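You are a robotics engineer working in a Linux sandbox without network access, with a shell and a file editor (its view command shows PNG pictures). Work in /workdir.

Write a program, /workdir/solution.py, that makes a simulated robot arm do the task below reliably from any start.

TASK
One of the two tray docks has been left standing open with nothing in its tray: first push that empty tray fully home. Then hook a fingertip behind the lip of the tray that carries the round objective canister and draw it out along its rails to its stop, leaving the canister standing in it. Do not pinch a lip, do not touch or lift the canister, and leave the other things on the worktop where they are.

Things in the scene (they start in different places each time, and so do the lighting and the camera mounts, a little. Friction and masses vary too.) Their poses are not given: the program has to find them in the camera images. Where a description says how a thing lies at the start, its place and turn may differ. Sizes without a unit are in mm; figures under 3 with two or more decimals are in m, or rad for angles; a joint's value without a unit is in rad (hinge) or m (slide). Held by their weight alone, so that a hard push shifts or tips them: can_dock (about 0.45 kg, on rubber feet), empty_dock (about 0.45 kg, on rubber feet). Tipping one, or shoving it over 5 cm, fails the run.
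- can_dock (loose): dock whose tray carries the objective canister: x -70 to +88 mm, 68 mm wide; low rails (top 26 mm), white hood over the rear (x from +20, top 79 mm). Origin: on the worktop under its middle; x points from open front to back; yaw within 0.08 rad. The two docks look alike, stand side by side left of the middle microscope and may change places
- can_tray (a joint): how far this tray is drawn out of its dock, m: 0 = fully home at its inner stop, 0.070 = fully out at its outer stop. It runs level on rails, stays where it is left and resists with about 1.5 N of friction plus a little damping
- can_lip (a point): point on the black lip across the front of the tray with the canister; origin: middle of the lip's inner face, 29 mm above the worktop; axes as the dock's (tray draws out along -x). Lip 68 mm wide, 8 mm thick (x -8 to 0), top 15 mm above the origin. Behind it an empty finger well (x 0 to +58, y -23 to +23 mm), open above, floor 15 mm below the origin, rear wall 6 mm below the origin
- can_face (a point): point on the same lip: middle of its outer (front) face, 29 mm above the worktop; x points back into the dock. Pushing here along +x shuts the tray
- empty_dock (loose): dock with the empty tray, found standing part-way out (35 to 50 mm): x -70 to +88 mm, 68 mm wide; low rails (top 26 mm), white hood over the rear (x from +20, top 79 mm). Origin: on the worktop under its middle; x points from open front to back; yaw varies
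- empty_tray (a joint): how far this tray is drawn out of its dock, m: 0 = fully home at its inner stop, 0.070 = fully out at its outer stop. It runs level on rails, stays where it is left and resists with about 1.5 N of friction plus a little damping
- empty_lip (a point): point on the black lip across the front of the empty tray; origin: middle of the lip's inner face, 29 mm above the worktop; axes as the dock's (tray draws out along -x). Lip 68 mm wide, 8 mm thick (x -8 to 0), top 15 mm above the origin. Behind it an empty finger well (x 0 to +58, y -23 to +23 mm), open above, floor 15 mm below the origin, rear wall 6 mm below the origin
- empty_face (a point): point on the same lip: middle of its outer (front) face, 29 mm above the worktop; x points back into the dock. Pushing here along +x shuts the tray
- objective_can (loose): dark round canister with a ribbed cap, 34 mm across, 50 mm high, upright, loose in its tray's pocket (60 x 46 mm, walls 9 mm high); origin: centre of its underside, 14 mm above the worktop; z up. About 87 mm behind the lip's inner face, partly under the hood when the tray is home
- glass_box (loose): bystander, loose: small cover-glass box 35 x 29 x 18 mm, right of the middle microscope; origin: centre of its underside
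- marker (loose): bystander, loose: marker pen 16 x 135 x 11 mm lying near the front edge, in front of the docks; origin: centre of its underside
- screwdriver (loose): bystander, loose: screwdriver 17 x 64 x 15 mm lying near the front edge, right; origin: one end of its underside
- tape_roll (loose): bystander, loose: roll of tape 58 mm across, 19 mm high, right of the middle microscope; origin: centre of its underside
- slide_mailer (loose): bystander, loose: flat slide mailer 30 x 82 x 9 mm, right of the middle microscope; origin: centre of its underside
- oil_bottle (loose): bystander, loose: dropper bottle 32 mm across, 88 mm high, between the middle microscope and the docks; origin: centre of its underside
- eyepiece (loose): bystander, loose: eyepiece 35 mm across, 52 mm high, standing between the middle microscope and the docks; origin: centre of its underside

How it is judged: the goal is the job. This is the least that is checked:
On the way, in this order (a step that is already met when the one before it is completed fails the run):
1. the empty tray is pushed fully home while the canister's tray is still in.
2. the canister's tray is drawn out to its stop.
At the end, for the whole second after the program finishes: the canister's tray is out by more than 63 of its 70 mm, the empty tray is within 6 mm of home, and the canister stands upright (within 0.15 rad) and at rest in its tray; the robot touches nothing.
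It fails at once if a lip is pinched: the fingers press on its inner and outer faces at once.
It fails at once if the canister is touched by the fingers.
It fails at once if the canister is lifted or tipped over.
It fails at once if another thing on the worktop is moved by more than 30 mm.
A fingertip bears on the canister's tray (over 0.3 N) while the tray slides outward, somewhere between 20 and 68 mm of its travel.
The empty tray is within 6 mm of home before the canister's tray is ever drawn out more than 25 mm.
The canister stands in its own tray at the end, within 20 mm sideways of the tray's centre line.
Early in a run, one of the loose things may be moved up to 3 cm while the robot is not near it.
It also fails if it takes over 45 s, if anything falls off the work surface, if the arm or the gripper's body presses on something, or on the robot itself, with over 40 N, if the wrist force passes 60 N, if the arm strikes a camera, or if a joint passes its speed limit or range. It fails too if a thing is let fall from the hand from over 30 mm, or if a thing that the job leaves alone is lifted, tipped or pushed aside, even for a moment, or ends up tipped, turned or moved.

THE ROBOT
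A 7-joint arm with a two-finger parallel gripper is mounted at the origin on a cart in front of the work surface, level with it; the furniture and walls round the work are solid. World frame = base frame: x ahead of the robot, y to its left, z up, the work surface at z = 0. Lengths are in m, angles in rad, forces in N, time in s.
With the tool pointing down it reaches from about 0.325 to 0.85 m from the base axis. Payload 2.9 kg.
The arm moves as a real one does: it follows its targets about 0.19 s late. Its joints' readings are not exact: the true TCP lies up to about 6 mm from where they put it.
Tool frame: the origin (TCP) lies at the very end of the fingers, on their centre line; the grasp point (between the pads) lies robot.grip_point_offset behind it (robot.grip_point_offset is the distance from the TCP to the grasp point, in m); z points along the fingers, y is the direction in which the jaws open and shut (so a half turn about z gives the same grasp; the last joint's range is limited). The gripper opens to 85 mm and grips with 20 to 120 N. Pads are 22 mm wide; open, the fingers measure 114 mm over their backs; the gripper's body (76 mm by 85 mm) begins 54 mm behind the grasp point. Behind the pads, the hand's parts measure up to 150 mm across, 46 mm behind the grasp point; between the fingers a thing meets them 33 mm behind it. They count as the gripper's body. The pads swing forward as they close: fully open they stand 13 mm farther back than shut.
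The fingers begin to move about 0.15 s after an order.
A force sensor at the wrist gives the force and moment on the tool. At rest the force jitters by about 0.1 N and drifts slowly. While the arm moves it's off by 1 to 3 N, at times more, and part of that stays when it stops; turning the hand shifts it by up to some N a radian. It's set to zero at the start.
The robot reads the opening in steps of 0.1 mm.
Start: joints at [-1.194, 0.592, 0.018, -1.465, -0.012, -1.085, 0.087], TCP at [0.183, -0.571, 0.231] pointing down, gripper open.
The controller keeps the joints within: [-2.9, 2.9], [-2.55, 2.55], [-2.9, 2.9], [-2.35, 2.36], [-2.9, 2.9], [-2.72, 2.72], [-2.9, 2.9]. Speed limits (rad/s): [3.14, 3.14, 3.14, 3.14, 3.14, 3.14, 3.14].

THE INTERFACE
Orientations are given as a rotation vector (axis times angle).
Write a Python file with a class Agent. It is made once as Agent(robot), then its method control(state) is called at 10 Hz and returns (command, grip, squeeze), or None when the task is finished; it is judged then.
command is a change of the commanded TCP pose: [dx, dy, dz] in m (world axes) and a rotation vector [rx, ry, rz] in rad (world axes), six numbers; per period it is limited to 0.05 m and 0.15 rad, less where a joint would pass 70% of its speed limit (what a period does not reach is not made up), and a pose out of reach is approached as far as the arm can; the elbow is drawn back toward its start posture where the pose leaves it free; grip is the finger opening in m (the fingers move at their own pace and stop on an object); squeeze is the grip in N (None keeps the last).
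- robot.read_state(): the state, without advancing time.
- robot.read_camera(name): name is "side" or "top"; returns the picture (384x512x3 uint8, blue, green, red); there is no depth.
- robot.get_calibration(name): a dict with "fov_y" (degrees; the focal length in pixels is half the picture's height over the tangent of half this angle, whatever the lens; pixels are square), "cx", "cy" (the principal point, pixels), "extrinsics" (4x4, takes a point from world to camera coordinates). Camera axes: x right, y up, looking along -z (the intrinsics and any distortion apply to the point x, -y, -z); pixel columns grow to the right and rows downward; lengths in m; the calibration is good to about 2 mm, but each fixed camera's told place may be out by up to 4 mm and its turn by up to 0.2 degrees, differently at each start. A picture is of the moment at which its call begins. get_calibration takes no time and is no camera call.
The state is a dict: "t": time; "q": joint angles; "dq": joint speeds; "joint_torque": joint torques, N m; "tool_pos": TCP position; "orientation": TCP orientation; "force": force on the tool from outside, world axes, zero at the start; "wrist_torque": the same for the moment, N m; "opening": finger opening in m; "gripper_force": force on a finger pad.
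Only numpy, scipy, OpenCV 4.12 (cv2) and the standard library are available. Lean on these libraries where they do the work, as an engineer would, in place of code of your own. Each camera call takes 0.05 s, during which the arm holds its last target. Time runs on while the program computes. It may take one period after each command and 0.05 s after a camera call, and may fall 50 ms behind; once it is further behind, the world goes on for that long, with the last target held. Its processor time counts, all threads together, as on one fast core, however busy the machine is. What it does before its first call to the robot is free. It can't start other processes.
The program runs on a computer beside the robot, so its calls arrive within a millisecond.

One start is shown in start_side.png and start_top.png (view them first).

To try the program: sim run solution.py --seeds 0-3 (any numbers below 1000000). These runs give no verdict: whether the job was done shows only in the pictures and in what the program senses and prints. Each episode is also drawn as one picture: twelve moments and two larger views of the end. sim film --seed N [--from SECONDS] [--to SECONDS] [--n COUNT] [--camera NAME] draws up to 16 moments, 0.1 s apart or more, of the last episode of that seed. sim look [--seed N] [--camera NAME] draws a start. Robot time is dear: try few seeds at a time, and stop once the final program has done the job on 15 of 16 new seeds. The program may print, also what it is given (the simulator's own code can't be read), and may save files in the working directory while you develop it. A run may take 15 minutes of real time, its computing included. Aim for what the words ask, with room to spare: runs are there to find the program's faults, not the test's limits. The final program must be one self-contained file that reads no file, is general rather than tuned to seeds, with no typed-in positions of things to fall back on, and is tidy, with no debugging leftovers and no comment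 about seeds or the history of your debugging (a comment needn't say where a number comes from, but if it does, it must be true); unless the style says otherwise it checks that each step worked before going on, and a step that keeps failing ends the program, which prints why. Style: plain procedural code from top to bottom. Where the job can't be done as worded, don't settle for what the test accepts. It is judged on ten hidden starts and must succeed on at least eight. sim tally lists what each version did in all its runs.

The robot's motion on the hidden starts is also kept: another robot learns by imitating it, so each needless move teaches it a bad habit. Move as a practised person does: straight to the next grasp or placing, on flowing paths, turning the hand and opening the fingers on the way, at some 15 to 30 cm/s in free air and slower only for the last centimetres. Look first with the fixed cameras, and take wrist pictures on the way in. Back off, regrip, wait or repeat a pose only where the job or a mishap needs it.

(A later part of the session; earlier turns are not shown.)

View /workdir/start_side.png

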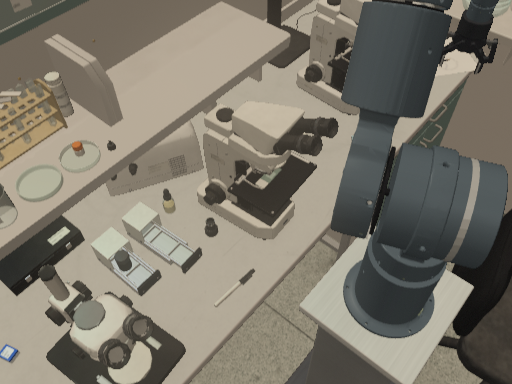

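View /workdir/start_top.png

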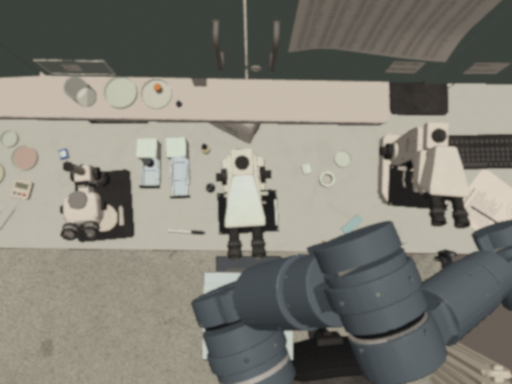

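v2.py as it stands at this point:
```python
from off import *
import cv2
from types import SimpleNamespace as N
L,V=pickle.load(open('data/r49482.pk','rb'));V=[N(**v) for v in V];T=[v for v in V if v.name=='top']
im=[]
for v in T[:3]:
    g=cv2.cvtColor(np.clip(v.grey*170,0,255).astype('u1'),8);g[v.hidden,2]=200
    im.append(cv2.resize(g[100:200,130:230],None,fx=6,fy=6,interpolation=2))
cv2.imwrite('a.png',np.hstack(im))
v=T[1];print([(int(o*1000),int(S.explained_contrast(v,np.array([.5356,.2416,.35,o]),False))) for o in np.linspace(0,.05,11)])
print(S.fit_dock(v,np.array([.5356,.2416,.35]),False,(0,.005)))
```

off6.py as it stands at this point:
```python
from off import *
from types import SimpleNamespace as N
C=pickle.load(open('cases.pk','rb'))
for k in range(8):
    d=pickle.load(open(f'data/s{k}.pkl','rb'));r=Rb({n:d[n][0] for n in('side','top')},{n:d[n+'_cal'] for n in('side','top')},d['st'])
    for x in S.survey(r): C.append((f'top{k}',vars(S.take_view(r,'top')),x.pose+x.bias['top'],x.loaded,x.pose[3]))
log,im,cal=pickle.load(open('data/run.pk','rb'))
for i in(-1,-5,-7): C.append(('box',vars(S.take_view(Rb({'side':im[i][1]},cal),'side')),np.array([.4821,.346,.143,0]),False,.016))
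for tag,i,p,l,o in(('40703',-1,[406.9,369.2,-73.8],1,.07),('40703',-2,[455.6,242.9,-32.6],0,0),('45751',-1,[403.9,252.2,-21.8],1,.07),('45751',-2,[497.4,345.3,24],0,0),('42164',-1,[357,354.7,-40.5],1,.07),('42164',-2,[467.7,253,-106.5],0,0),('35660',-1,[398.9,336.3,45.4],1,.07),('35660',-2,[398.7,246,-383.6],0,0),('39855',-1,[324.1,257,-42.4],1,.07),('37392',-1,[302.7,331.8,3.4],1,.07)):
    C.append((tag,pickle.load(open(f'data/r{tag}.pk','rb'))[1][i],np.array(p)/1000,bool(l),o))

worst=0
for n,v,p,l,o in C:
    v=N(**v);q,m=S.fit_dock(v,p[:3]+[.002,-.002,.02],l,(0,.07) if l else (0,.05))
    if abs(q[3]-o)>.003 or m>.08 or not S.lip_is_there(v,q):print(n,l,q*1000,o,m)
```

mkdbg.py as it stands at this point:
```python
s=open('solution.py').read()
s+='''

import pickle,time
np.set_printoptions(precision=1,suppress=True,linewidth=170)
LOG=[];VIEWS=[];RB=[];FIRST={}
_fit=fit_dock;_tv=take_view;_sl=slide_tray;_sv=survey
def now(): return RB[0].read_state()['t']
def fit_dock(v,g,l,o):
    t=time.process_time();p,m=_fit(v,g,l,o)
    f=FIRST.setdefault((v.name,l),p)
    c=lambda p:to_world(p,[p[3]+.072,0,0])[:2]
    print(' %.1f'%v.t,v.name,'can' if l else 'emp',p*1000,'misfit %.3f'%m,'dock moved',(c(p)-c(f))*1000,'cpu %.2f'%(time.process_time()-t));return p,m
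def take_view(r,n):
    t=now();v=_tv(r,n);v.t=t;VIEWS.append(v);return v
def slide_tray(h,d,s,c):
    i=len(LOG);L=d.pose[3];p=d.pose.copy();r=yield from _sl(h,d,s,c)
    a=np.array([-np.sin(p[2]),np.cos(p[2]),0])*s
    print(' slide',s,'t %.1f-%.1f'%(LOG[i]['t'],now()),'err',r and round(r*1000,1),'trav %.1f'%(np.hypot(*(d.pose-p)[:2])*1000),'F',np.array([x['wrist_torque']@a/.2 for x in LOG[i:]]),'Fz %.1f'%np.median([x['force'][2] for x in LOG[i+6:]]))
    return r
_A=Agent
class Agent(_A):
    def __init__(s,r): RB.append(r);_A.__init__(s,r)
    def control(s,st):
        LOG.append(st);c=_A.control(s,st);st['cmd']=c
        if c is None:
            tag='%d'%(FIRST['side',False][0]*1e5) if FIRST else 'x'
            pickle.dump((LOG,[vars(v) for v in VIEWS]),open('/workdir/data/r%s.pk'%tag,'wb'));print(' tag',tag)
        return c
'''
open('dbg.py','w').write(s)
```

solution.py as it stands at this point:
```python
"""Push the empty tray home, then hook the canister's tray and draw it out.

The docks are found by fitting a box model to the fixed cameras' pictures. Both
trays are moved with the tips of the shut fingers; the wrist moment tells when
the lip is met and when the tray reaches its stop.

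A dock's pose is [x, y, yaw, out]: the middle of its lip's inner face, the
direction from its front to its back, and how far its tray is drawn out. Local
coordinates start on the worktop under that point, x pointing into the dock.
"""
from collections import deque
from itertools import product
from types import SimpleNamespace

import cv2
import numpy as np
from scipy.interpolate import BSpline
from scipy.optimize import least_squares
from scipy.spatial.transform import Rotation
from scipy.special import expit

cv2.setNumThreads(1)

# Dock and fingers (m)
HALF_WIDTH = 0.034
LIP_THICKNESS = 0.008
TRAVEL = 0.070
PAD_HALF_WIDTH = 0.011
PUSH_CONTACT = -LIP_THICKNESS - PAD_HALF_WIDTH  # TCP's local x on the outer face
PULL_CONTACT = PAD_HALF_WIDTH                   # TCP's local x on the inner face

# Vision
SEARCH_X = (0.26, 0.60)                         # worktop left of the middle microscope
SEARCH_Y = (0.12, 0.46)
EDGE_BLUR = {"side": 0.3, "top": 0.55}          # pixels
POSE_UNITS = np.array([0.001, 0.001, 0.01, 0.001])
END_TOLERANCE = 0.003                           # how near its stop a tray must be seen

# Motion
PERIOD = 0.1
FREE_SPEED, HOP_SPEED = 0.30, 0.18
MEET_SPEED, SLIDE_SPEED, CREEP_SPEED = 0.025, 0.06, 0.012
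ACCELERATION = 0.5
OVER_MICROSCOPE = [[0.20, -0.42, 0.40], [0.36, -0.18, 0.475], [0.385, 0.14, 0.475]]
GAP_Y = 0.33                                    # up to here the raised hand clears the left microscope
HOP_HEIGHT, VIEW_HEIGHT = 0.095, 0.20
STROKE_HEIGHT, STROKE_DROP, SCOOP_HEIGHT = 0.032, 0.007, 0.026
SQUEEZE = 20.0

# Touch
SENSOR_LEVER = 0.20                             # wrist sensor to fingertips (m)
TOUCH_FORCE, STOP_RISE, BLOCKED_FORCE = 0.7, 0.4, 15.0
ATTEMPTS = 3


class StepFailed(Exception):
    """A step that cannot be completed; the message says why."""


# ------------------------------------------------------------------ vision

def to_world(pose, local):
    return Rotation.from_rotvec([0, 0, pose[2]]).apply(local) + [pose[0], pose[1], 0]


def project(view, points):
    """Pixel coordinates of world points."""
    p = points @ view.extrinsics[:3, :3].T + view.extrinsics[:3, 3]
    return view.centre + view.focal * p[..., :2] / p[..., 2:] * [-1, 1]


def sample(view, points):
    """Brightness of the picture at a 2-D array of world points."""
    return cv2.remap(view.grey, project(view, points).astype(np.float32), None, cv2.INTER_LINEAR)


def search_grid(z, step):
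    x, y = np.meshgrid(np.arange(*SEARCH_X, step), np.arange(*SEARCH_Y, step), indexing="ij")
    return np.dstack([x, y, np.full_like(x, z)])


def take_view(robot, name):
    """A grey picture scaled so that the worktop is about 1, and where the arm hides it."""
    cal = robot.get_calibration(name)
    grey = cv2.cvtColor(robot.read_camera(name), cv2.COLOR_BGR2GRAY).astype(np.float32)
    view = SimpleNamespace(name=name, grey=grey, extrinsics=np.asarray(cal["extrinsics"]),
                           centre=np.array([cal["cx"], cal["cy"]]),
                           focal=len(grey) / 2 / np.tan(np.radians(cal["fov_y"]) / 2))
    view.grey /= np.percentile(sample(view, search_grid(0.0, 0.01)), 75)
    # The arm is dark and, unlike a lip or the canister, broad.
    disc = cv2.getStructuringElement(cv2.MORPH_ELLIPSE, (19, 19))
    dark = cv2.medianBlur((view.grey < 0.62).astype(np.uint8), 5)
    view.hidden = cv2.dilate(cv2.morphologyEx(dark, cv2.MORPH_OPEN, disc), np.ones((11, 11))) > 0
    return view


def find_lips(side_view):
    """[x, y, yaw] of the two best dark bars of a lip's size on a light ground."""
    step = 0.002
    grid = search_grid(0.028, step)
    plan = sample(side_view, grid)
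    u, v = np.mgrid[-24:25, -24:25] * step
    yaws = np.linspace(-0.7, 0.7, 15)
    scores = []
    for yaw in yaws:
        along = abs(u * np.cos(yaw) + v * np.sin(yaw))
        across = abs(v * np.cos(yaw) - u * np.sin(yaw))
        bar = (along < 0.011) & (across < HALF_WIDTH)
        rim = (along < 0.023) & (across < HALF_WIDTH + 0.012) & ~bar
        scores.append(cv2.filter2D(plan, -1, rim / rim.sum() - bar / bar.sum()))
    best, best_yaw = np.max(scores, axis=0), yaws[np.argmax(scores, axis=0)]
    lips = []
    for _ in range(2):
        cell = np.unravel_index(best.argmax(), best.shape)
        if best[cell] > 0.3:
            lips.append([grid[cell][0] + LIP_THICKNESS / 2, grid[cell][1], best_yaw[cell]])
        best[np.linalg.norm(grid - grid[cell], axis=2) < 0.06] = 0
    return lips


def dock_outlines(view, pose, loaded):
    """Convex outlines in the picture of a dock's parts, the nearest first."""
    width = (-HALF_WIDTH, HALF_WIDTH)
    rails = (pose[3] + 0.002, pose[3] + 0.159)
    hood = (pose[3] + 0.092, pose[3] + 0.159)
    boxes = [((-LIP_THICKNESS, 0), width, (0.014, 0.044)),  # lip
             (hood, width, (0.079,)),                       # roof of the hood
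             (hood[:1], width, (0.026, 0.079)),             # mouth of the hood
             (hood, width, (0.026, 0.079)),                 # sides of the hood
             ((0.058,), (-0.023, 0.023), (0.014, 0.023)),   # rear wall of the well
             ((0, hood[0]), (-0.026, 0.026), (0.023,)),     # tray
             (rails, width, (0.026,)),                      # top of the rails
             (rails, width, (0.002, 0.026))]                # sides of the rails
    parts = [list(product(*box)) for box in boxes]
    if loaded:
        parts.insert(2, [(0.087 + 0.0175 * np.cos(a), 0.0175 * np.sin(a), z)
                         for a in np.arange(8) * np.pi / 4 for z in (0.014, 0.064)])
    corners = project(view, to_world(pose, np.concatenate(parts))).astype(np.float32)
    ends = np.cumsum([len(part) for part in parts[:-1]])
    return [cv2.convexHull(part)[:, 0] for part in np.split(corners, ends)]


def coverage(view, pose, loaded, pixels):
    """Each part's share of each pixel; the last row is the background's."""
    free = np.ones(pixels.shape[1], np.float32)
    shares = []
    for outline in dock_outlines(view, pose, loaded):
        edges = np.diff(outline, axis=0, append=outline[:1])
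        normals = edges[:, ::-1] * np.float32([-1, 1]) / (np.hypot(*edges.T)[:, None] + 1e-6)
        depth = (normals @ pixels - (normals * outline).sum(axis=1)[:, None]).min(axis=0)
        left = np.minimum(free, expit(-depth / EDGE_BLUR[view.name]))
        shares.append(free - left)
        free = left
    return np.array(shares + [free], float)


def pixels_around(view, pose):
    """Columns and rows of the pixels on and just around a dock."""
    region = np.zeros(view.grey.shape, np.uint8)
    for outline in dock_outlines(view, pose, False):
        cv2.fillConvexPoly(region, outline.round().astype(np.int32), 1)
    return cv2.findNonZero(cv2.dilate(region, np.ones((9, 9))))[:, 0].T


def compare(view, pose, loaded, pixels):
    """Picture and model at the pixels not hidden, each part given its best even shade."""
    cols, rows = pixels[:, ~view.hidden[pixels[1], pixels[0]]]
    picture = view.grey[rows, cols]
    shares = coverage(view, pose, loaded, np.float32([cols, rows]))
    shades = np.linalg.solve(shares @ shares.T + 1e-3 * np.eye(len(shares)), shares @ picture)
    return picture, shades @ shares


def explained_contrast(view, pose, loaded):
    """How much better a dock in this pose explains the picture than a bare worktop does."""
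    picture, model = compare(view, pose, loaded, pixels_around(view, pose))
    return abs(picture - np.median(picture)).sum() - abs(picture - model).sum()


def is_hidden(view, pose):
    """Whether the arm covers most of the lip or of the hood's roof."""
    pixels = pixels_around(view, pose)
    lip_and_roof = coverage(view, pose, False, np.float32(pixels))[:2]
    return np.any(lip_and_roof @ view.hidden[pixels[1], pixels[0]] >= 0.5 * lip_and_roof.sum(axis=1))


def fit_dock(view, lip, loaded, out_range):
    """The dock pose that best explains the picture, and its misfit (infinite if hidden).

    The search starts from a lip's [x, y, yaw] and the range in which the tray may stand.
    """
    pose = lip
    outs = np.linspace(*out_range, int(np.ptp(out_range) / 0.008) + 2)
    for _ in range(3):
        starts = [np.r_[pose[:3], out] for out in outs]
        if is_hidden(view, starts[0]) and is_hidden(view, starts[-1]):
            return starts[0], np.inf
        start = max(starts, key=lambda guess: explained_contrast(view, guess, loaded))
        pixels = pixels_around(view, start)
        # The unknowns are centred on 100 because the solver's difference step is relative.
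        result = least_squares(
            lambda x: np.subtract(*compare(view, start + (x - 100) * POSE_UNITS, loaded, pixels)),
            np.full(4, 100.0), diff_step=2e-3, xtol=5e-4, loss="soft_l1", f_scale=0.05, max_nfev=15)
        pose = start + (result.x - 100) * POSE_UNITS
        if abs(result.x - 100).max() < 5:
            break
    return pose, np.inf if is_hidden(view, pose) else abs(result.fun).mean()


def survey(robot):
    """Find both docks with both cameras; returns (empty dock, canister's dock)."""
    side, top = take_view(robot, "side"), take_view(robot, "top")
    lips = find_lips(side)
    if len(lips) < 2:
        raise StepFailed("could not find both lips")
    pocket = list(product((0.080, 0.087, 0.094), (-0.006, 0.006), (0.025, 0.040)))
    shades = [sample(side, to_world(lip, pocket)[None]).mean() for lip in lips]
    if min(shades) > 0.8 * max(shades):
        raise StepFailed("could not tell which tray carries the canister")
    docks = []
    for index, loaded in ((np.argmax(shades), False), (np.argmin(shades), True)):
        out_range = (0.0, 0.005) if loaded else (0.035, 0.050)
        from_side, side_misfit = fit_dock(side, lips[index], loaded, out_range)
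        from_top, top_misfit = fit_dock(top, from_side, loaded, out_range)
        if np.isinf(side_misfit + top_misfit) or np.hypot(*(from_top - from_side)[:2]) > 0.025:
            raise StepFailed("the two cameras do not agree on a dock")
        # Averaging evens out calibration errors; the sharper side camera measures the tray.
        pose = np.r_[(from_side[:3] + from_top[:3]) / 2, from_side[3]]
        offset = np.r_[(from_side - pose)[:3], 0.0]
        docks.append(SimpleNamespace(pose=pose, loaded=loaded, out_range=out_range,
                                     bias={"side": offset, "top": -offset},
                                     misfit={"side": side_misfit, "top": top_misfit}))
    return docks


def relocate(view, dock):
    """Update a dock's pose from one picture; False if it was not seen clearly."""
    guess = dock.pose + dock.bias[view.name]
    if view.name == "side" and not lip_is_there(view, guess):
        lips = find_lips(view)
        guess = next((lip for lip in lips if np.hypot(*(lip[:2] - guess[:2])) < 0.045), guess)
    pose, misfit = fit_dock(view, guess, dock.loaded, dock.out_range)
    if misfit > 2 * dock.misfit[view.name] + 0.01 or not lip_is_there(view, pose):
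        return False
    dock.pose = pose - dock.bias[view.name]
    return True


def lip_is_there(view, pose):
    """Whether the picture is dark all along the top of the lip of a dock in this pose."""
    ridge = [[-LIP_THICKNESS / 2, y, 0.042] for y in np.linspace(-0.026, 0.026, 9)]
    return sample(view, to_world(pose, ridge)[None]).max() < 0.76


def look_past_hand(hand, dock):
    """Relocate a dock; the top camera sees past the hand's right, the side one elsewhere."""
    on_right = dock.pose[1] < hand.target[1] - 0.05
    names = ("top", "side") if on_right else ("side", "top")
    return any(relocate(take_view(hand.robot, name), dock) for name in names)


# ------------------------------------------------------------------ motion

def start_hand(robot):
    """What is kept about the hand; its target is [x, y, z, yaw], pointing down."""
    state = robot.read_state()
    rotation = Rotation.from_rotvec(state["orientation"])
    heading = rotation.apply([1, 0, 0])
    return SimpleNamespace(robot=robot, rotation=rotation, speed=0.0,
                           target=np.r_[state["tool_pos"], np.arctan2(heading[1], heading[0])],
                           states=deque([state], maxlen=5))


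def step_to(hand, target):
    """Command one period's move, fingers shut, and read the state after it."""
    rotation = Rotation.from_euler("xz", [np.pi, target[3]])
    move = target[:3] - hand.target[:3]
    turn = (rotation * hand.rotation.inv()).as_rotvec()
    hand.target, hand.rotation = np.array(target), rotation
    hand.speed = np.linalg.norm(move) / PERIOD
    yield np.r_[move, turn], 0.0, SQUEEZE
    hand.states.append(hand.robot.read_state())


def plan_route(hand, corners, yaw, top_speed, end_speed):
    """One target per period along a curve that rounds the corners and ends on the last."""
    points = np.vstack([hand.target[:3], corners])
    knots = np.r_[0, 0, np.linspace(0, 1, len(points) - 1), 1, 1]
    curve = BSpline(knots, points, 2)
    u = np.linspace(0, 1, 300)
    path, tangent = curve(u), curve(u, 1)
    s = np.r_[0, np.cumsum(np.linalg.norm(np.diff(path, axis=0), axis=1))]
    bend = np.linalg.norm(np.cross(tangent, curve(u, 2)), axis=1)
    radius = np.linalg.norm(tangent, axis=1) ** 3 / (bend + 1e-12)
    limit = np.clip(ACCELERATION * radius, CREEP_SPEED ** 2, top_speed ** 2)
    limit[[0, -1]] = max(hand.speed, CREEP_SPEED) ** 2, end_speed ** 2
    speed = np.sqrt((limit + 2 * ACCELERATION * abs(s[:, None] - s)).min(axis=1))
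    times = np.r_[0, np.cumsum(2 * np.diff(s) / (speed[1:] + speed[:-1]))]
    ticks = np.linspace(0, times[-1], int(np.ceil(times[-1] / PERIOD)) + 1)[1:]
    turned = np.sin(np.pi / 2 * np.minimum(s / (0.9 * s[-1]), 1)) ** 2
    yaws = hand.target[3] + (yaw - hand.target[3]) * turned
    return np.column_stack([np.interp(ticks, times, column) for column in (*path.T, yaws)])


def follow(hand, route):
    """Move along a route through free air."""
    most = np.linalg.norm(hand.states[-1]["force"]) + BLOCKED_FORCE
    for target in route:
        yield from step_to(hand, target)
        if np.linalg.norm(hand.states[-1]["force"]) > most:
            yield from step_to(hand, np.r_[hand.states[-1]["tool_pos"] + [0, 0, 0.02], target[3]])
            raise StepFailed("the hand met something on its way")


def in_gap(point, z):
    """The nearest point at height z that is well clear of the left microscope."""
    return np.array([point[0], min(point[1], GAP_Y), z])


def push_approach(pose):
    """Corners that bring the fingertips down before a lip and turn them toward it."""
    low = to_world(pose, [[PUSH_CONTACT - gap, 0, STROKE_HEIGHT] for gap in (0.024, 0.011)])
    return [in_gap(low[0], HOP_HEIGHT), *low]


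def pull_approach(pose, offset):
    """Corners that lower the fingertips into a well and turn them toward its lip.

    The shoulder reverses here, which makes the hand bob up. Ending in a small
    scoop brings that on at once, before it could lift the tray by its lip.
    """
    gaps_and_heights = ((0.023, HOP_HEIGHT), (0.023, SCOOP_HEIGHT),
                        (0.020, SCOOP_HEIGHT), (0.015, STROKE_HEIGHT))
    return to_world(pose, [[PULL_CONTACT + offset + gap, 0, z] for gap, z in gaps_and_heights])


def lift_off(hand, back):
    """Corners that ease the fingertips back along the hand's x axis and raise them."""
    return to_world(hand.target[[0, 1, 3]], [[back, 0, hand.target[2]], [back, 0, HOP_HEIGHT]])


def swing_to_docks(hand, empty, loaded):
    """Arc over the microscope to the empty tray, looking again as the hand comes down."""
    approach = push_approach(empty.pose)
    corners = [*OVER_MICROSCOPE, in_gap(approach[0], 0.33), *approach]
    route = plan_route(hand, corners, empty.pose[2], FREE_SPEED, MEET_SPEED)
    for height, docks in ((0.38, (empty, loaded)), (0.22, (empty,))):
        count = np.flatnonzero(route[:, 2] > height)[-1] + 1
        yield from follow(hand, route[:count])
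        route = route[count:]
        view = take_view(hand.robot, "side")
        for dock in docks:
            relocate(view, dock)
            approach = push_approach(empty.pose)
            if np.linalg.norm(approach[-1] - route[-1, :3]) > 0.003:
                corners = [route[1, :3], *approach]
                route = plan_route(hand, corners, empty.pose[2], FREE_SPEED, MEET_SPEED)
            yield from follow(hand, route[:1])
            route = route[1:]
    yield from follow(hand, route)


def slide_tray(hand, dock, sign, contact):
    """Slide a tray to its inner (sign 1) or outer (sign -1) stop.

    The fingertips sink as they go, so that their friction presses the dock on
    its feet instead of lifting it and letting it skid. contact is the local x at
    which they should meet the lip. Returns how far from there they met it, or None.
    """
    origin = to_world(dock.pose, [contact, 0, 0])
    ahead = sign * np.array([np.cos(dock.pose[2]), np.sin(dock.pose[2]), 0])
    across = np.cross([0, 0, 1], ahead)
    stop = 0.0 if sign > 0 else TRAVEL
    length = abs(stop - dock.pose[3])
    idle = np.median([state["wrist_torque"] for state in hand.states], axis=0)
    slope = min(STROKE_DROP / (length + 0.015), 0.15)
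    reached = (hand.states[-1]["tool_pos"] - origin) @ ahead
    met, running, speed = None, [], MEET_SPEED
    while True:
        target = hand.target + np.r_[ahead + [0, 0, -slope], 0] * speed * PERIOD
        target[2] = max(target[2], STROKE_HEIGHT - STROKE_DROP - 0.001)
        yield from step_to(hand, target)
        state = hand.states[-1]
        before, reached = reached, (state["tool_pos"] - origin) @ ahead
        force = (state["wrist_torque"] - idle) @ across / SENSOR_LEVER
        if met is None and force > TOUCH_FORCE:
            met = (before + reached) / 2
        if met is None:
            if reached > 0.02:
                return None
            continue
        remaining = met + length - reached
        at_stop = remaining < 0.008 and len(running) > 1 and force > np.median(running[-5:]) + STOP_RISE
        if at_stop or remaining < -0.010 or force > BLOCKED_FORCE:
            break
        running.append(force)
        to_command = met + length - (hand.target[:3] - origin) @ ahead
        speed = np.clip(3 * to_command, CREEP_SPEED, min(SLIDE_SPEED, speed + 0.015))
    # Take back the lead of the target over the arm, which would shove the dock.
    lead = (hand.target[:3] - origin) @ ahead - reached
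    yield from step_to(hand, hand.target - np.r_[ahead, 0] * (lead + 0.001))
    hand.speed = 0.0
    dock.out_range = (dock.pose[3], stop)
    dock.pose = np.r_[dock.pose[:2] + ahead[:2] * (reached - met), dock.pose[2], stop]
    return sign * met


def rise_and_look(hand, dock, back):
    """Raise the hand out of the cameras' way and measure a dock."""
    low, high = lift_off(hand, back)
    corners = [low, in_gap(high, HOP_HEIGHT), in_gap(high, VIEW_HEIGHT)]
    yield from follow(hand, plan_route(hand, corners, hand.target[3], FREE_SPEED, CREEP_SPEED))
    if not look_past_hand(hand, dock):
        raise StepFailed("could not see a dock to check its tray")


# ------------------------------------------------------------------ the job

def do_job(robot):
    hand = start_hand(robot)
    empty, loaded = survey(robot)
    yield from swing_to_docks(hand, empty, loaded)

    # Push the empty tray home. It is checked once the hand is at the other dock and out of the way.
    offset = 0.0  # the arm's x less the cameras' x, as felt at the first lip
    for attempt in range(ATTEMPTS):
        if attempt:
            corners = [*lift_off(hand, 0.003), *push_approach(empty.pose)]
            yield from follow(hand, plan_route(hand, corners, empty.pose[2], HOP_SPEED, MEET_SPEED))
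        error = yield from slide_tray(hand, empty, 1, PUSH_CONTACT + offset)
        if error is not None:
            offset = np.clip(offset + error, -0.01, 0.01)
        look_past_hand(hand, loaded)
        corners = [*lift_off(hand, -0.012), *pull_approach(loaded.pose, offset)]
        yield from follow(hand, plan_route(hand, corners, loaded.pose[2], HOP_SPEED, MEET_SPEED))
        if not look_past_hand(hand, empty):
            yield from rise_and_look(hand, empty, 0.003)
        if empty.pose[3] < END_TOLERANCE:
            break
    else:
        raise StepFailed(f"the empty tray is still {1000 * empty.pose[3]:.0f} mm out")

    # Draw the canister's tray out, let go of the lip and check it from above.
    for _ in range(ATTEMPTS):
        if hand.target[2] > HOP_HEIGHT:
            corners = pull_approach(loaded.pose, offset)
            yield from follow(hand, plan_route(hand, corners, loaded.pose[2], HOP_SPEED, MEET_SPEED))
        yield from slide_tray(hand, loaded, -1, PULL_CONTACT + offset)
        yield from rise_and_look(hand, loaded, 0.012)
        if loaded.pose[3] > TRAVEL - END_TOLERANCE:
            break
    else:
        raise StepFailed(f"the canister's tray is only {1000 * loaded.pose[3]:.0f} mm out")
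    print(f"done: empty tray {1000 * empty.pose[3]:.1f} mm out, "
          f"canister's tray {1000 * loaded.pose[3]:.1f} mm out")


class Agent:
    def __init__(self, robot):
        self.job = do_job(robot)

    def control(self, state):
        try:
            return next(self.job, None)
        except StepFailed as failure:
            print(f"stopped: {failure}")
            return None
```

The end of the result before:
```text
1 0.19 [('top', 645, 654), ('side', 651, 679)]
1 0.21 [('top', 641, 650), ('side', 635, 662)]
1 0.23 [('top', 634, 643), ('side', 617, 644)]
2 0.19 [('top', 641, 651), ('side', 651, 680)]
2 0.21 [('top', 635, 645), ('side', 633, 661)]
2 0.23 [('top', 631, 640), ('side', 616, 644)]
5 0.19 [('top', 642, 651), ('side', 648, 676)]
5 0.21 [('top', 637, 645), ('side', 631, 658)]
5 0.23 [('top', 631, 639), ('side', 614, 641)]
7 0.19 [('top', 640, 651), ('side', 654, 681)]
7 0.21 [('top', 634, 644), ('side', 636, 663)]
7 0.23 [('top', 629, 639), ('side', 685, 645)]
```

```bash
cd /workdir; python - <<'E'
s=open('solution.py').read()
def rep(a,b):
    global s
    assert a in s,a
    s=s.replace(a,b)
rep('''EDGE_BLUR =''','''SHELF = ((0.632, 0.85), (0.0, 0.6), (0.20, 0.23))  # x, y, z spans; it can hide a hood's rear
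EDGE_BLUR =''')
rep('''    view.hidden = cv2.dilate(cv2.morphologyEx(dark, cv2.MORPH_OPEN, disc), np.ones((11, 11))) > 0
''','''    hidden = cv2.dilate(cv2.morphologyEx(dark, cv2.MORPH_OPEN, disc), np.ones((11, 11)))
    shelf = project(view, np.array(list(product(*SHELF))))
    view.hidden = cv2.fillConvexPoly(hidden, cv2.convexHull(shelf.round().astype(np.int32)), 1) > 0
''')
rep("and where the arm hides it.","and where the worktop is hidden.")
rep('''    """Whether the arm covers most of the lip or of the hood's roof."""''','''    """Whether half of the lip or most of the hood's roof is out of sight."""''')
rep('''    return np.any(lip_and_roof @ view.hidden[pixels[1], pixels[0]] >= 0.5 * lip_and_roof.sum(axis=1))''','''    covered = lip_and_roof @ view.hidden[pixels[1], pixels[0]]
    return np.any(covered >= [0.5, 0.75] * lip_and_roof.sum(axis=1))''')
rep('''        if np.isinf(side_misfit + top_misfit) or np.hypot(*(from_top - from_side)[:2]) > 0.025:
''','''        if np.isinf(side_misfit) or np.hypot(*(from_top - from_side)[:2]) > 0.025:
''')
rep('''    if misfit > 2 * dock.misfit[view.name] + 0.01 or not''','''    if misfit >= 2 * dock.misfit[view.name] + 0.01 or not''')
rep("TOUCH_FORCE, STOP_RISE, BLOCKED_FORCE = 0.7, 0.4, 15.0","""TOUCH_FORCE, STOP_RISE = 0.7, 0.4               # N, on meeting the lip and then the stop
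FIRM_FORCE, BLOCKED_FORCE = 3.0, 15.0           # N, more than a running tray and than free air
STOP_WINDOW = 0.009                             # m, how far from its expected place a stop may be""")
a=s.index("        remaining = met + length - reached");b=s.index("        to_command =")
s=s[:a]+'''        remaining = met + length - reached
        risen = len(forces) > 1 and force > np.median(forces[-5:]) + STOP_RISE
        at_stop = risen and remaining < STOP_WINDOW
        firm = len(forces) > 0 and min(force, forces[-1]) > FIRM_FORCE
        if at_stop or firm or remaining < -STOP_WINDOW:
            break
        forces.append(force)
'''+s[b:]
rep("met, running, speed","met, forces, speed")
rep("    dock.out_range = (dock.pose[3], stop)\n","    dock.out_range = (stop + sign * STOP_WINDOW if at_stop else dock.pose[3], stop)\n")
open('solution.py','w').write(s)
s=open('v2.py').read()
s=s.replace("im=[]","""im=[]
for v in V:
    sh=S.project(v,np.array(list(S.product(*S.SHELF))));v.hidden=cv2.fillConvexPoly(v.hidden.astype('u1'),cv2.convexHull(sh.round().astype('i4')),1)>0""")
s+="print(S.fit_dock(v,np.array([.5356,.2416,.35]),False,(0,.05))[0]*1000,S.fit_dock(T[0],np.array([.4948,.234,.33]),False,(.035,.05))[0]*1000)"
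open('v2.py','w').write(s)
E
python v2.py; OMP_NUM_THREADS=1 python off4.py | tail -1;OMP_NUM_THREADS=1 python off6.py; python mkdbg.py; sim run dbg.py --seeds 147
```

```text
[(0, 90), (5, 88), (10, 87), (15, 87), (20, 87), (25, 86), (30, 84), (35, 83), (40, 82), (45, 80), (50, 78)]
(array([ 0.5,  0.2,  0.3, -0. ]), np.float64(0.024172597706127143))
[535.2 242.1 338.4  -1.6] [488.8 227.3 329.8  48.6]
[ 289.   200.3 -365.5   34.6  371.9  228.   -80.7   -1.9] [493.6 366.8 328.9  49.4 478.8 371.7  83.2   1.3]
top4 False [405.8 247.8 -51.2  44.5] 0.04847350356680586 0.018430346824407553
top7 False [453.5 344.5  11.6  35.8] 0.03946466735216473 0.019946923813115726
seed 147: ran (15.2 s, 0.15 s of it while the program computed)
  peaks (forces smoothed over 0.04 s; joint_speed as a share of its limit): {'wrist_N': 12.04, 'joint_speed': 0.23}
  printed:
     0.0 side emp [494.8 233.3 325.9  49.5] misfit 0.061 dock moved [0. 0.] cpu 0.05
     0.1 top emp [488.8 227.3 329.8  48.6] misfit 0.020 dock moved [0. 0.] cpu 0.10
     0.0 side can [460.  366.8   7.    0.5] misfit 0.071 dock moved [0. 0.] cpu 0.06
     0.1 top can [453.5 361.2  -0.3  -0.2] misfit 0.025 dock moved [0. 0.] cpu 0.07
     3.6 side emp [494.8 233.3 325.9  49.5] misfit 0.059 dock moved [0. 0.] cpu 0.03
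     3.6 side can [460.  366.7   7.6   0.5] misfit 0.067 dock moved [-0.  0.] cpu 0.01
     4.2 side emp [494.8 233.3 326.   49.5] misfit 0.057 dock moved [0. 0.] cpu 0.04
     slide 1 t 5.3-7.5 err -2.5 trav 50.7 F [-0.   0.   0.1  0.2  1.3  1.8  1.9  1.9  1.8  1.9  1.9  1.8  1.6  1.7  1.7  1.6  1.7  1.7  1.6  1.6  1.6  5.1  8.2] Fz 1.6
     7.5 side can [460.  366.7   7.4   0.4] misfit 0.063 dock moved [-0.1  0. ] cpu 0.03
     9.7 top emp [535.2 242.1 338.1  -1.8] misfit 0.023 dock moved [-1.4 -0.9] cpu 0.04
     slide -1 t 9.8-12.6 err 1.3 trav 73.1 F [-0.3  0.1 -0.1 -0.1 -0.1 -0.1  1.9  1.8  1.7  1.8  1.8  1.7  1.8  1.7  1.7  1.7  1.7  1.5  1.5  1.4  1.4  1.4  1.5  1.4  1.3  1.4  3.   2.7] Fz 0.5
     13.8 side can [387.2 366.5   1.9  70.6] misfit 0.066 dock moved [-2.7 -0.5] cpu 0.06
    done: empty tray -1.8 mm out, canister's tray 70.6 mm out
     tag 49482
seed 147 drawn, picture: /workdir/pics/film_25_147.png
1 run
```

```bash
cd /workdir; sed -n '20,60p;250,480p' solution.py
```

```bash
cd /workdir; sim run solution.py --seeds 2000-2007
```

```text
from scipy.special import expit

cv2.setNumThreads(1)

# Dock and fingers (m)
HALF_WIDTH = 0.034
LIP_THICKNESS = 0.008
TRAVEL = 0.070
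PAD_HALF_WIDTH = 0.011
PUSH_CONTACT = -LIP_THICKNESS - PAD_HALF_WIDTH  # TCP's local x on the outer face
PULL_CONTACT = PAD_HALF_WIDTH                   # TCP's local x on the inner face

# Vision
SEARCH_X = (0.26, 0.60)                         # worktop left of the middle microscope
SEARCH_Y = (0.12, 0.46)
SHELF = ((0.632, 0.85), (0.0, 0.6), (0.20, 0.23))  # x, y, z spans; it can hide a hood's rear
EDGE_BLUR = {"side": 0.3, "top": 0.55}          # pixels
POSE_UNITS = np.array([0.001, 0.001, 0.01, 0.001])
END_TOLERANCE = 0.003                           # how near its stop a tray must be seen

# Motion
PERIOD = 0.1
FREE_SPEED, HOP_SPEED = 0.30, 0.18
MEET_SPEED, SLIDE_SPEED, CREEP_SPEED = 0.025, 0.06, 0.012
ACCELERATION = 0.5
OVER_MICROSCOPE = [[0.20, -0.42, 0.40], [0.36, -0.18, 0.475], [0.385, 0.14, 0.475]]
GAP_Y = 0.33                                    # up to here the raised hand clears the left microscope
HOP_HEIGHT, VIEW_HEIGHT = 0.095, 0.20
STROKE_HEIGHT, STROKE_DROP, SCOOP_HEIGHT = 0.032, 0.007, 0.026
SQUEEZE = 20.0

# Touch
SENSOR_LEVER = 0.20                             # wrist sensor to fingertips (m)
TOUCH_FORCE, STOP_RISE = 0.7, 0.4               # N, on meeting the lip and then the stop
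FIRM_FORCE, BLOCKED_FORCE = 3.0, 15.0           # N, more than a running tray and than free air
STOP_WINDOW = 0.009                             # m, how far from its expected place a stop may be
ATTEMPTS = 3


class StepFailed(Exception):
    """A step that cannot be completed; the message says why."""
        return False
    dock.pose = pose - dock.bias[view.name]
    return True


def lip_is_there(view, pose):
    """Whether the picture is dark all along the top of the lip of a dock in this pose."""
    ridge = [[-LIP_THICKNESS / 2, y, 0.042] for y in np.linspace(-0.026, 0.026, 9)]
    return sample(view, to_world(pose, ridge)[None]).max() < 0.76


def look_past_hand(hand, dock):
    """Relocate a dock; the top camera sees past the hand's right, the side one elsewhere."""
    on_right = dock.pose[1] < hand.target[1] - 0.05
    names = ("top", "side") if on_right else ("side", "top")
    return any(relocate(take_view(hand.robot, name), dock) for name in names)


# ------------------------------------------------------------------ motion

def start_hand(robot):
    """What is kept about the hand; its target is [x, y, z, yaw], pointing down."""
    state = robot.read_state()
    rotation = Rotation.from_rotvec(state["orientation"])
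    heading = rotation.apply([1, 0, 0])
    return SimpleNamespace(robot=robot, rotation=rotation, speed=0.0,
                           target=np.r_[state["tool_pos"], np.arctan2(heading[1], heading[0])],
                           states=deque([state], maxlen=5))


def step_to(hand, target):
    """Command one period's move, fingers shut, and read the state after it."""
    rotation = Rotation.from_euler("xz", [np.pi, target[3]])
    move = target[:3] - hand.target[:3]
    turn = (rotation * hand.rotation.inv()).as_rotvec()
    hand.target, hand.rotation = np.array(target), rotation
    hand.speed = np.linalg.norm(move) / PERIOD
    yield np.r_[move, turn], 0.0, SQUEEZE
    hand.states.append(hand.robot.read_state())


def plan_route(hand, corners, yaw, top_speed, end_speed):
    """One target per period along a curve that rounds the corners and ends on the last."""
    points = np.vstack([hand.target[:3], corners])
    knots = np.r_[0, 0, np.linspace(0, 1, len(points) - 1), 1, 1]
    curve = BSpline(knots, points, 2)
    u = np.linspace(0, 1, 300)
    path, tangent = curve(u), curve(u, 1)
    s = np.r_[0, np.cumsum(np.linalg.norm(np.diff(path, axis=0), axis=1))]
    bend = np.linalg.norm(np.cross(tangent, curve(u, 2)), axis=1)
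    radius = np.linalg.norm(tangent, axis=1) ** 3 / (bend + 1e-12)
    limit = np.clip(ACCELERATION * radius, CREEP_SPEED ** 2, top_speed ** 2)
    limit[[0, -1]] = max(hand.speed, CREEP_SPEED) ** 2, end_speed ** 2
    speed = np.sqrt((limit + 2 * ACCELERATION * abs(s[:, None] - s)).min(axis=1))
    times = np.r_[0, np.cumsum(2 * np.diff(s) / (speed[1:] + speed[:-1]))]
    ticks = np.linspace(0, times[-1], int(np.ceil(times[-1] / PERIOD)) + 1)[1:]
    turned = np.sin(np.pi / 2 * np.minimum(s / (0.9 * s[-1]), 1)) ** 2
    yaws = hand.target[3] + (yaw - hand.target[3]) * turned
    return np.column_stack([np.interp(ticks, times, column) for column in (*path.T, yaws)])


def follow(hand, route):
    """Move along a route through free air."""
    most = np.linalg.norm(hand.states[-1]["force"]) + BLOCKED_FORCE
    for target in route:
        yield from step_to(hand, target)
        if np.linalg.norm(hand.states[-1]["force"]) > most:
            yield from step_to(hand, np.r_[hand.states[-1]["tool_pos"] + [0, 0, 0.02], target[3]])
            raise StepFailed("the hand met something on its way")


def in_gap(point, z):
    """The nearest point at height z that is well clear of the left microscope."""
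    return np.array([point[0], min(point[1], GAP_Y), z])


def push_approach(pose):
    """Corners that bring the fingertips down before a lip and turn them toward it."""
    low = to_world(pose, [[PUSH_CONTACT - gap, 0, STROKE_HEIGHT] for gap in (0.024, 0.011)])
    return [in_gap(low[0], HOP_HEIGHT), *low]


def pull_approach(pose, offset):
    """Corners that lower the fingertips into a well and turn them toward its lip.

    The shoulder reverses here, which makes the hand bob up. Ending in a small
    scoop brings that on at once, before it could lift the tray by its lip.
    """
    gaps_and_heights = ((0.023, HOP_HEIGHT), (0.023, SCOOP_HEIGHT),
                        (0.020, SCOOP_HEIGHT), (0.015, STROKE_HEIGHT))
    return to_world(pose, [[PULL_CONTACT + offset + gap, 0, z] for gap, z in gaps_and_heights])


def lift_off(hand, back):
    """Corners that ease the fingertips back along the hand's x axis and raise them."""
    return to_world(hand.target[[0, 1, 3]], [[back, 0, hand.target[2]], [back, 0, HOP_HEIGHT]])


def swing_to_docks(hand, empty, loaded):
    """Arc over the microscope to the empty tray, looking again as the hand comes down."""
    approach = push_approach(empty.pose)
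    corners = [*OVER_MICROSCOPE, in_gap(approach[0], 0.33), *approach]
    route = plan_route(hand, corners, empty.pose[2], FREE_SPEED, MEET_SPEED)
    for height, docks in ((0.38, (empty, loaded)), (0.22, (empty,))):
        count = np.flatnonzero(route[:, 2] > height)[-1] + 1
        yield from follow(hand, route[:count])
        route = route[count:]
        view = take_view(hand.robot, "side")
        for dock in docks:
            relocate(view, dock)
            approach = push_approach(empty.pose)
            if np.linalg.norm(approach[-1] - route[-1, :3]) > 0.003:
                corners = [route[1, :3], *approach]
                route = plan_route(hand, corners, empty.pose[2], FREE_SPEED, MEET_SPEED)
            yield from follow(hand, route[:1])
            route = route[1:]
    yield from follow(hand, route)


def slide_tray(hand, dock, sign, contact):
    """Slide a tray to its inner (sign 1) or outer (sign -1) stop.

    The fingertips sink as they go, so that their friction presses the dock on
    its feet instead of lifting it and letting it skid. contact is the local x at
    which they should meet the lip. Returns how far from there they met it, or None.
    """
    origin = to_world(dock.pose, [contact, 0, 0])
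    ahead = sign * np.array([np.cos(dock.pose[2]), np.sin(dock.pose[2]), 0])
    across = np.cross([0, 0, 1], ahead)
    stop = 0.0 if sign > 0 else TRAVEL
    length = abs(stop - dock.pose[3])
    idle = np.median([state["wrist_torque"] for state in hand.states], axis=0)
    slope = min(STROKE_DROP / (length + 0.015), 0.15)
    reached = (hand.states[-1]["tool_pos"] - origin) @ ahead
    met, forces, speed = None, [], MEET_SPEED
    while True:
        target = hand.target + np.r_[ahead + [0, 0, -slope], 0] * speed * PERIOD
        target[2] = max(target[2], STROKE_HEIGHT - STROKE_DROP - 0.001)
        yield from step_to(hand, target)
        state = hand.states[-1]
        before, reached = reached, (state["tool_pos"] - origin) @ ahead
        force = (state["wrist_torque"] - idle) @ across / SENSOR_LEVER
        if met is None and force > TOUCH_FORCE:
            met = (before + reached) / 2
        if met is None:
            if reached > 0.02:
                return None
            continue
        remaining = met + length - reached
        risen = len(forces) > 1 and force > np.median(forces[-5:]) + STOP_RISE
        at_stop = risen and remaining < STOP_WINDOW
        firm = len(forces) > 0 and min(force, forces[-1]) > FIRM_FORCE
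        if at_stop or firm or remaining < -STOP_WINDOW:
            break
        forces.append(force)
        to_command = met + length - (hand.target[:3] - origin) @ ahead
        speed = np.clip(3 * to_command, CREEP_SPEED, min(SLIDE_SPEED, speed + 0.015))
    # Take back the lead of the target over the arm, which would shove the dock.
    lead = (hand.target[:3] - origin) @ ahead - reached
    yield from step_to(hand, hand.target - np.r_[ahead, 0] * (lead + 0.001))
    hand.speed = 0.0
    dock.out_range = (stop + sign * STOP_WINDOW if at_stop else dock.pose[3], stop)
    dock.pose = np.r_[dock.pose[:2] + ahead[:2] * (reached - met), dock.pose[2], stop]
    return sign * met


def rise_and_look(hand, dock, back):
    """Raise the hand out of the cameras' way and measure a dock."""
    low, high = lift_off(hand, back)
    corners = [low, in_gap(high, HOP_HEIGHT), in_gap(high, VIEW_HEIGHT)]
    yield from follow(hand, plan_route(hand, corners, hand.target[3], FREE_SPEED, CREEP_SPEED))
    if not look_past_hand(hand, dock):
        raise StepFailed("could not see a dock to check its tray")


# ------------------------------------------------------------------ the job

def do_job(robot):
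    hand = start_hand(robot)
    empty, loaded = survey(robot)
    yield from swing_to_docks(hand, empty, loaded)

    # Push the empty tray home. It is checked once the hand is at the other dock and out of the way.
    offset = 0.0  # the arm's x less the cameras' x, as felt at the first lip
    for attempt in range(ATTEMPTS):
        if attempt:
            corners = [*lift_off(hand, 0.003), *push_approach(empty.pose)]
            yield from follow(hand, plan_route(hand, corners, empty.pose[2], HOP_SPEED, MEET_SPEED))
        error = yield from slide_tray(hand, empty, 1, PUSH_CONTACT + offset)
        if error is not None:
            offset = np.clip(offset + error, -0.01, 0.01)
        look_past_hand(hand, loaded)
        corners = [*lift_off(hand, -0.012), *pull_approach(loaded.pose, offset)]
        yield from follow(hand, plan_route(hand, corners, loaded.pose[2], HOP_SPEED, MEET_SPEED))
        if not look_past_hand(hand, empty):
            yield from rise_and_look(hand, empty, 0.003)
        if empty.pose[3] < END_TOLERANCE:
            break
    else:
        raise StepFailed(f"the empty tray is still {1000 * empty.pose[3]:.0f} mm out")

    # Draw the canister's tray out, let go of the lip and check it from above.
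    for _ in range(ATTEMPTS):
        if hand.target[2] > HOP_HEIGHT:
            corners = pull_approach(loaded.pose, offset)
            yield from follow(hand, plan_route(hand, corners, loaded.pose[2], HOP_SPEED, MEET_SPEED))
        yield from slide_tray(hand, loaded, -1, PULL_CONTACT + offset)
        yield from rise_and_look(hand, loaded, 0.012)
        if loaded.pose[3] > TRAVEL - END_TOLERANCE:
            break
    else:
        raise StepFailed(f"the canister's tray is only {1000 * loaded.pose[3]:.0f} mm out")
    print(f"done: empty tray {1000 * empty.pose[3]:.1f} mm out, "
          f"canister's tray {1000 * loaded.pose[3]:.1f} mm out")


class Agent:
    def __init__(self, robot):
        self.job = do_job(robot)

    def control(self, state):
        try:
            return next(self.job, None)
        except StepFailed as failure:
            print(f"stopped: {failure}")
            return None
```

```text
seed 2000: ran (14.45 s, 0.1 s of it while the program computed)
  peaks (forces smoothed over 0.04 s; joint_speed as a share of its limit): {'wrist_N': 4.43, 'joint_speed': 0.25}
  printed:
    done: empty tray -0.2 mm out, canister's tray 70.2 mm out
seed 2001: ran (15.12 s, 0.07 s of it while the program computed)
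  peaks (forces smoothed over 0.04 s; joint_speed as a share of its limit): {'wrist_N': 7.98, 'joint_speed': 0.28}
  printed:
    done: empty tray -0.8 mm out, canister's tray 70.0 mm out
seed 2002: ran (14.68 s, 0.13 s of it while the program computed)
  peaks (forces smoothed over 0.04 s; joint_speed as a share of its limit): {'wrist_N': 4.51, 'joint_speed': 0.28}
  printed:
    done: empty tray -1.1 mm out, canister's tray 70.3 mm out
seed 2003: ran (14.67 s, 0.12 s of it while the program computed)
  peaks (forces smoothed over 0.04 s; joint_speed as a share of its limit): {'wrist_N': 6.19, 'joint_speed': 0.27}
  printed:
    done: empty tray -1.2 mm out, canister's tray 69.7 mm out
seed 2004: ran (14.78 s, 0.13 s of it while the program computed)
  peaks (forces smoothed over 0.04 s; joint_speed as a share of its limit): {'wrist_N': 8.12, 'joint_speed': 0.26}
  printed:
    done: empty tray -0.9 mm out, canister's tray 69.4 mm out
seed 2005: ran (15.27 s, 0.12 s of it while the program computed)
  peaks (forces smoothed over 0.04 s; joint_speed as a share of its limit): {'wrist_N': 4.69, 'joint_speed': 0.25}
  printed:
    done: empty tray -0.6 mm out, canister's tray 69.1 mm out
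seed 2006: ran (15.16 s, 0.11 s of it while the program computed)
  peaks (forces smoothed over 0.04 s; joint_speed as a share of its limit): {'wrist_N': 10.19, 'joint_speed': 0.27}
  printed:
    done: empty tray -1.8 mm out, canister's tray 69.1 mm out
seed 2007: ran (14.58 s, 0.13 s of it while the program computed)
  peaks (forces smoothed over 0.04 s; joint_speed as a share of its limit): {'wrist_N': 4.83, 'joint_speed': 0.24}
  printed:
    done: empty tray -1.4 mm out, canister's tray 69.6 mm out
seed 2000 drawn, picture: /workdir/pics/film_33_2000.png
seed 2001 drawn, picture: /workdir/pics/film_33_2001.png
seed 2002 drawn, picture: /workdir/pics/film_33_2002.png
seed 2003 drawn, picture: /workdir/pics/film_33_2003.png
seed 2004 drawn, picture: /workdir/pics/film_33_2004.png
seed 2005 drawn, picture: /workdir/pics/film_33_2005.png
seed 2006 drawn, picture: /workdir/pics/film_33_2006.png
seed 2007 drawn, picture: /workdir/pics/film_33_2007.png
8 run
```

```bash
cd /workdir; sim run solution.py --seeds 2008-2015 | grep -v drawn; sim tally | tail -2; python - <<'E'
import cv2,glob,numpy as np
F=sorted(glob.glob('pics/film_*_20[01][0-9].png'),key=lambda f:f[-8:]);T=[]
for f in F:
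    i=cv2.imread(f);t=cv2.resize(i[675+200:675+400,600+80:600+300],(440,400),interpolation=2);cv2.putText(t,f[-8:-4],(5,25),0,.8,(0,0,255),2);T.append(t)
cv2.imwrite('a.png',np.vstack([np.hstack(T[i:i+4]) for i in range(0,16,4)]))
E
```

View /workdir/a.png

```text
seed 2008: ran (15.16 s, 0.11 s of it while the program computed)
  peaks (forces smoothed over 0.04 s; joint_speed as a share of its limit): {'wrist_N': 3.49, 'joint_speed': 0.23}
  printed:
    done: empty tray -0.4 mm out, canister's tray 69.6 mm out
seed 2009: ran (14.9 s, 0.15 s of it while the program computed)
  peaks (forces smoothed over 0.04 s; joint_speed as a share of its limit): {'wrist_N': 5.47, 'joint_speed': 0.28}
  printed:
    done: empty tray -1.3 mm out, canister's tray 71.2 mm out
seed 2010: ran (14.71 s, 0.16 s of it while the program computed)
  peaks (forces smoothed over 0.04 s; joint_speed as a share of its limit): {'wrist_N': 6.91, 'joint_speed': 0.24}
  printed:
    done: empty tray 0.2 mm out, canister's tray 70.3 mm out
seed 2011: ran (15.15 s, 0.1 s of it while the program computed)
  peaks (forces smoothed over 0.04 s; joint_speed as a share of its limit): {'wrist_N': 3.35, 'joint_speed': 0.26}
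  printed:
    done: empty tray -2.2 mm out, canister's tray 69.6 mm out
seed 2012: ran (14.87 s, 0.12 s of it while the program computed)
  peaks (forces smoothed over 0.04 s; joint_speed as a share of its limit): {'wrist_N': 3.53, 'joint_speed': 0.22}
  printed:
    done: empty tray 1.3 mm out, canister's tray 70.5 mm out
seed 2013: ran (14.8 s, 0.15 s of it while the program computed)
  peaks (forces smoothed over 0.04 s; joint_speed as a share of its limit): {'wrist_N': 5.52, 'joint_speed': 0.25}
  printed:
    done: empty tray -1.1 mm out, canister's tray 70.5 mm out
seed 2014: ran (14.66 s, 0.11 s of it while the program computed)
  peaks (forces smoothed over 0.04 s; joint_speed as a share of its limit): {'wrist_N': 7.78, 'joint_speed': 0.26}
  printed:
    done: empty tray -2.9 mm out, canister's tray 69.7 mm out
seed 2015: ran (14.46 s, 0.11 s of it while the program computed)
  peaks (forces smoothed over 0.04 s; joint_speed as a share of its limit): {'wrist_N': 4.02, 'joint_speed': 0.26}
  printed:
    done: empty tray -1.7 mm out, canister's tray 70.1 mm out
8 run
version 9, dbg.py: 1 runs, on seeds 147; peak wrist force 12 N, highest fall 0 mm, largest shift of a thing to be left alone 0 mm
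version 10, solution.py as it stands: 16 runs, on seeds 2000-2015; peak wrist force 10 N, highest fall 0 mm, largest shift of a thing to be left alone 0 mm
```

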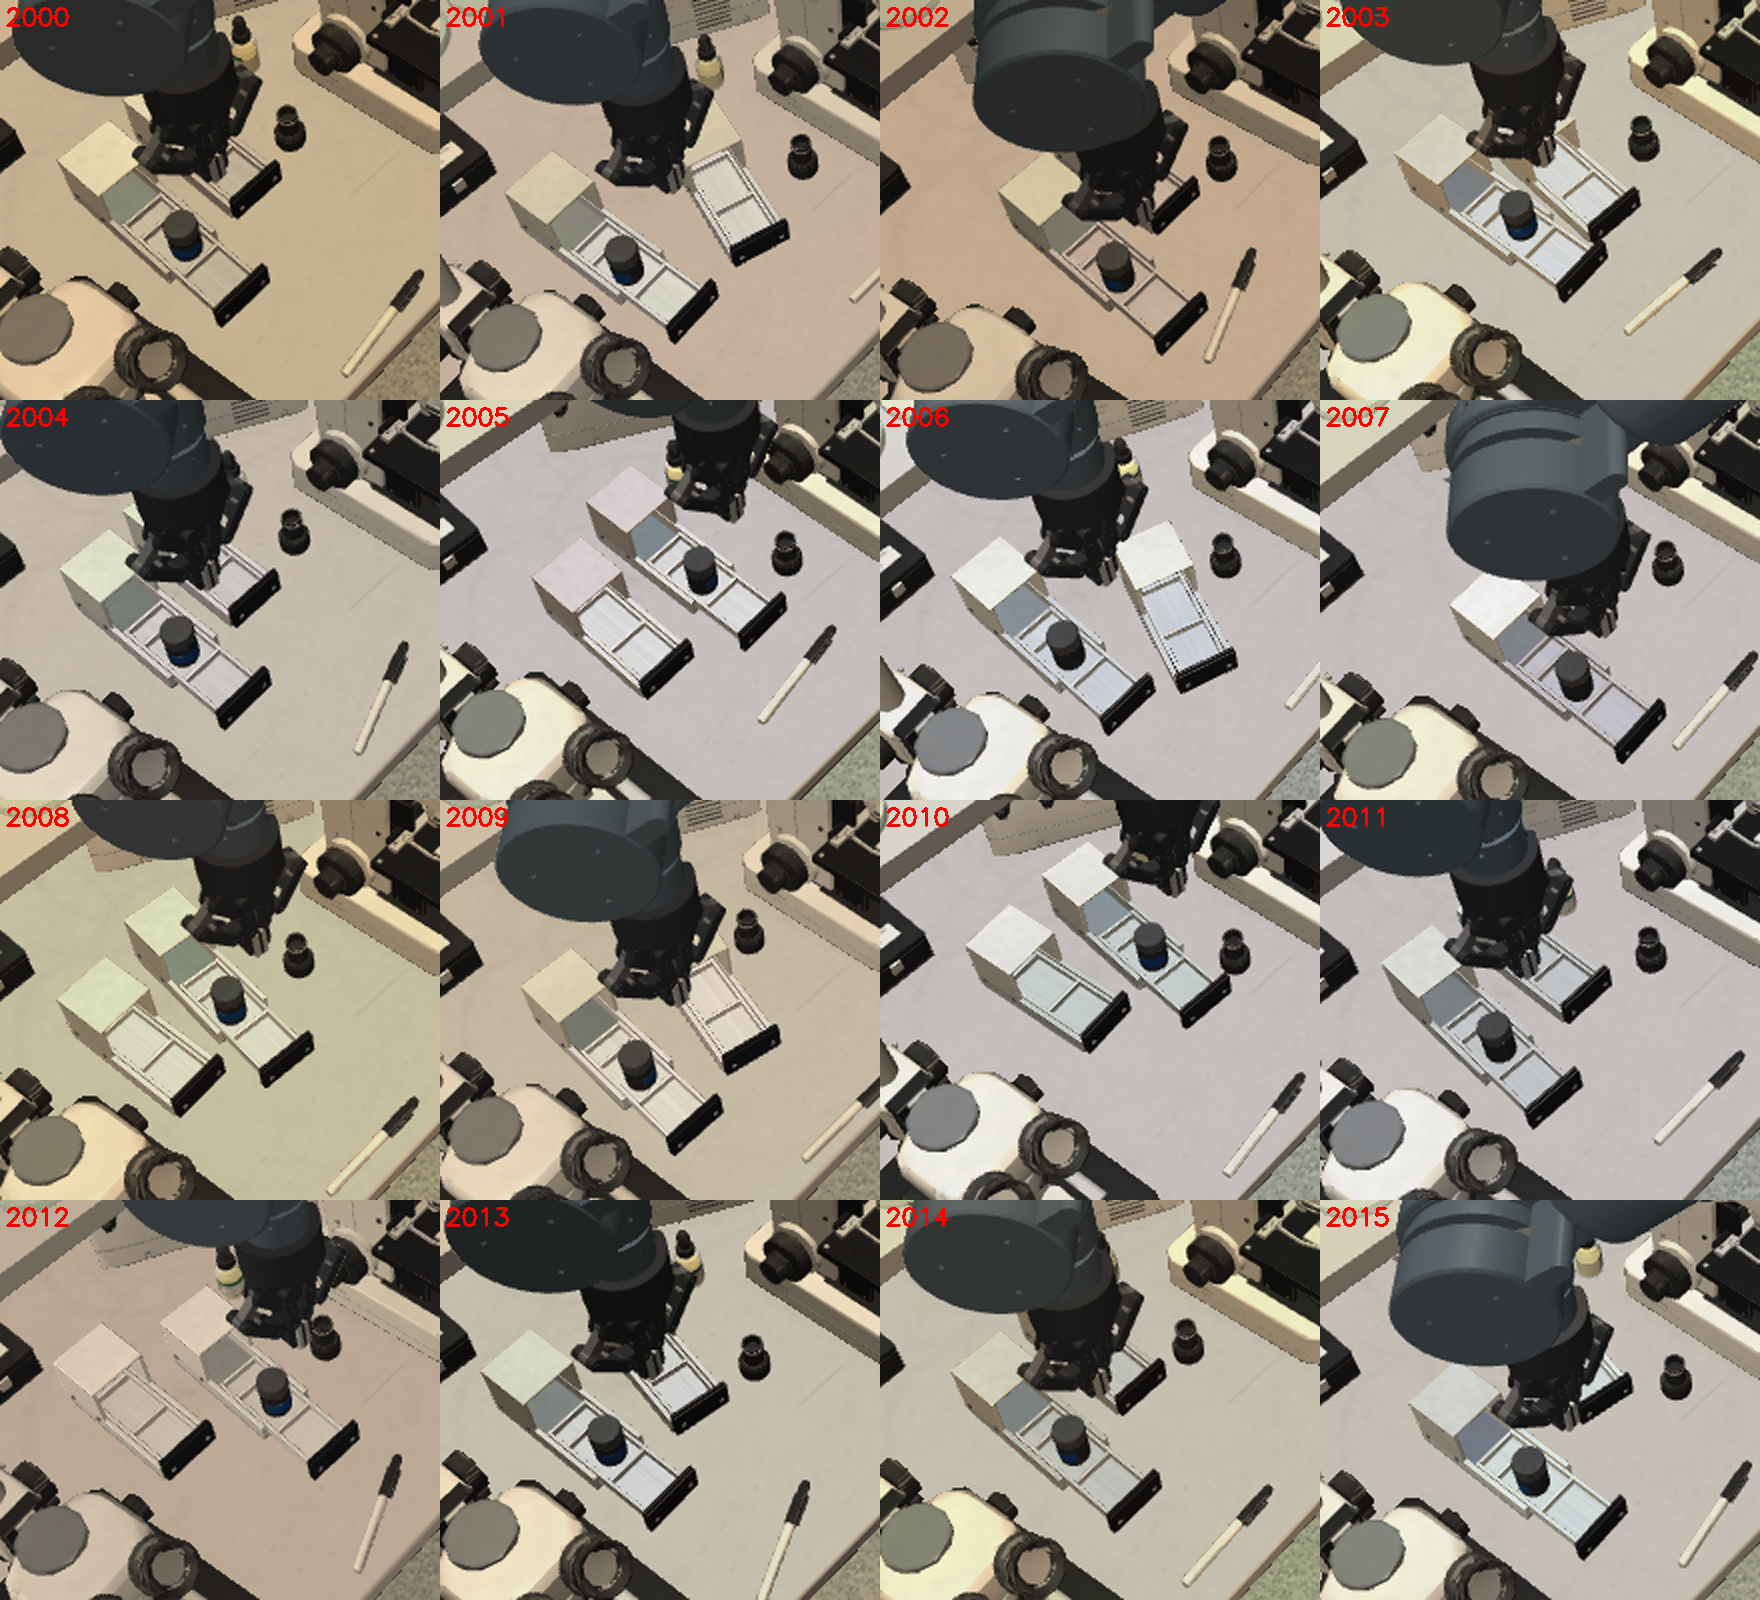

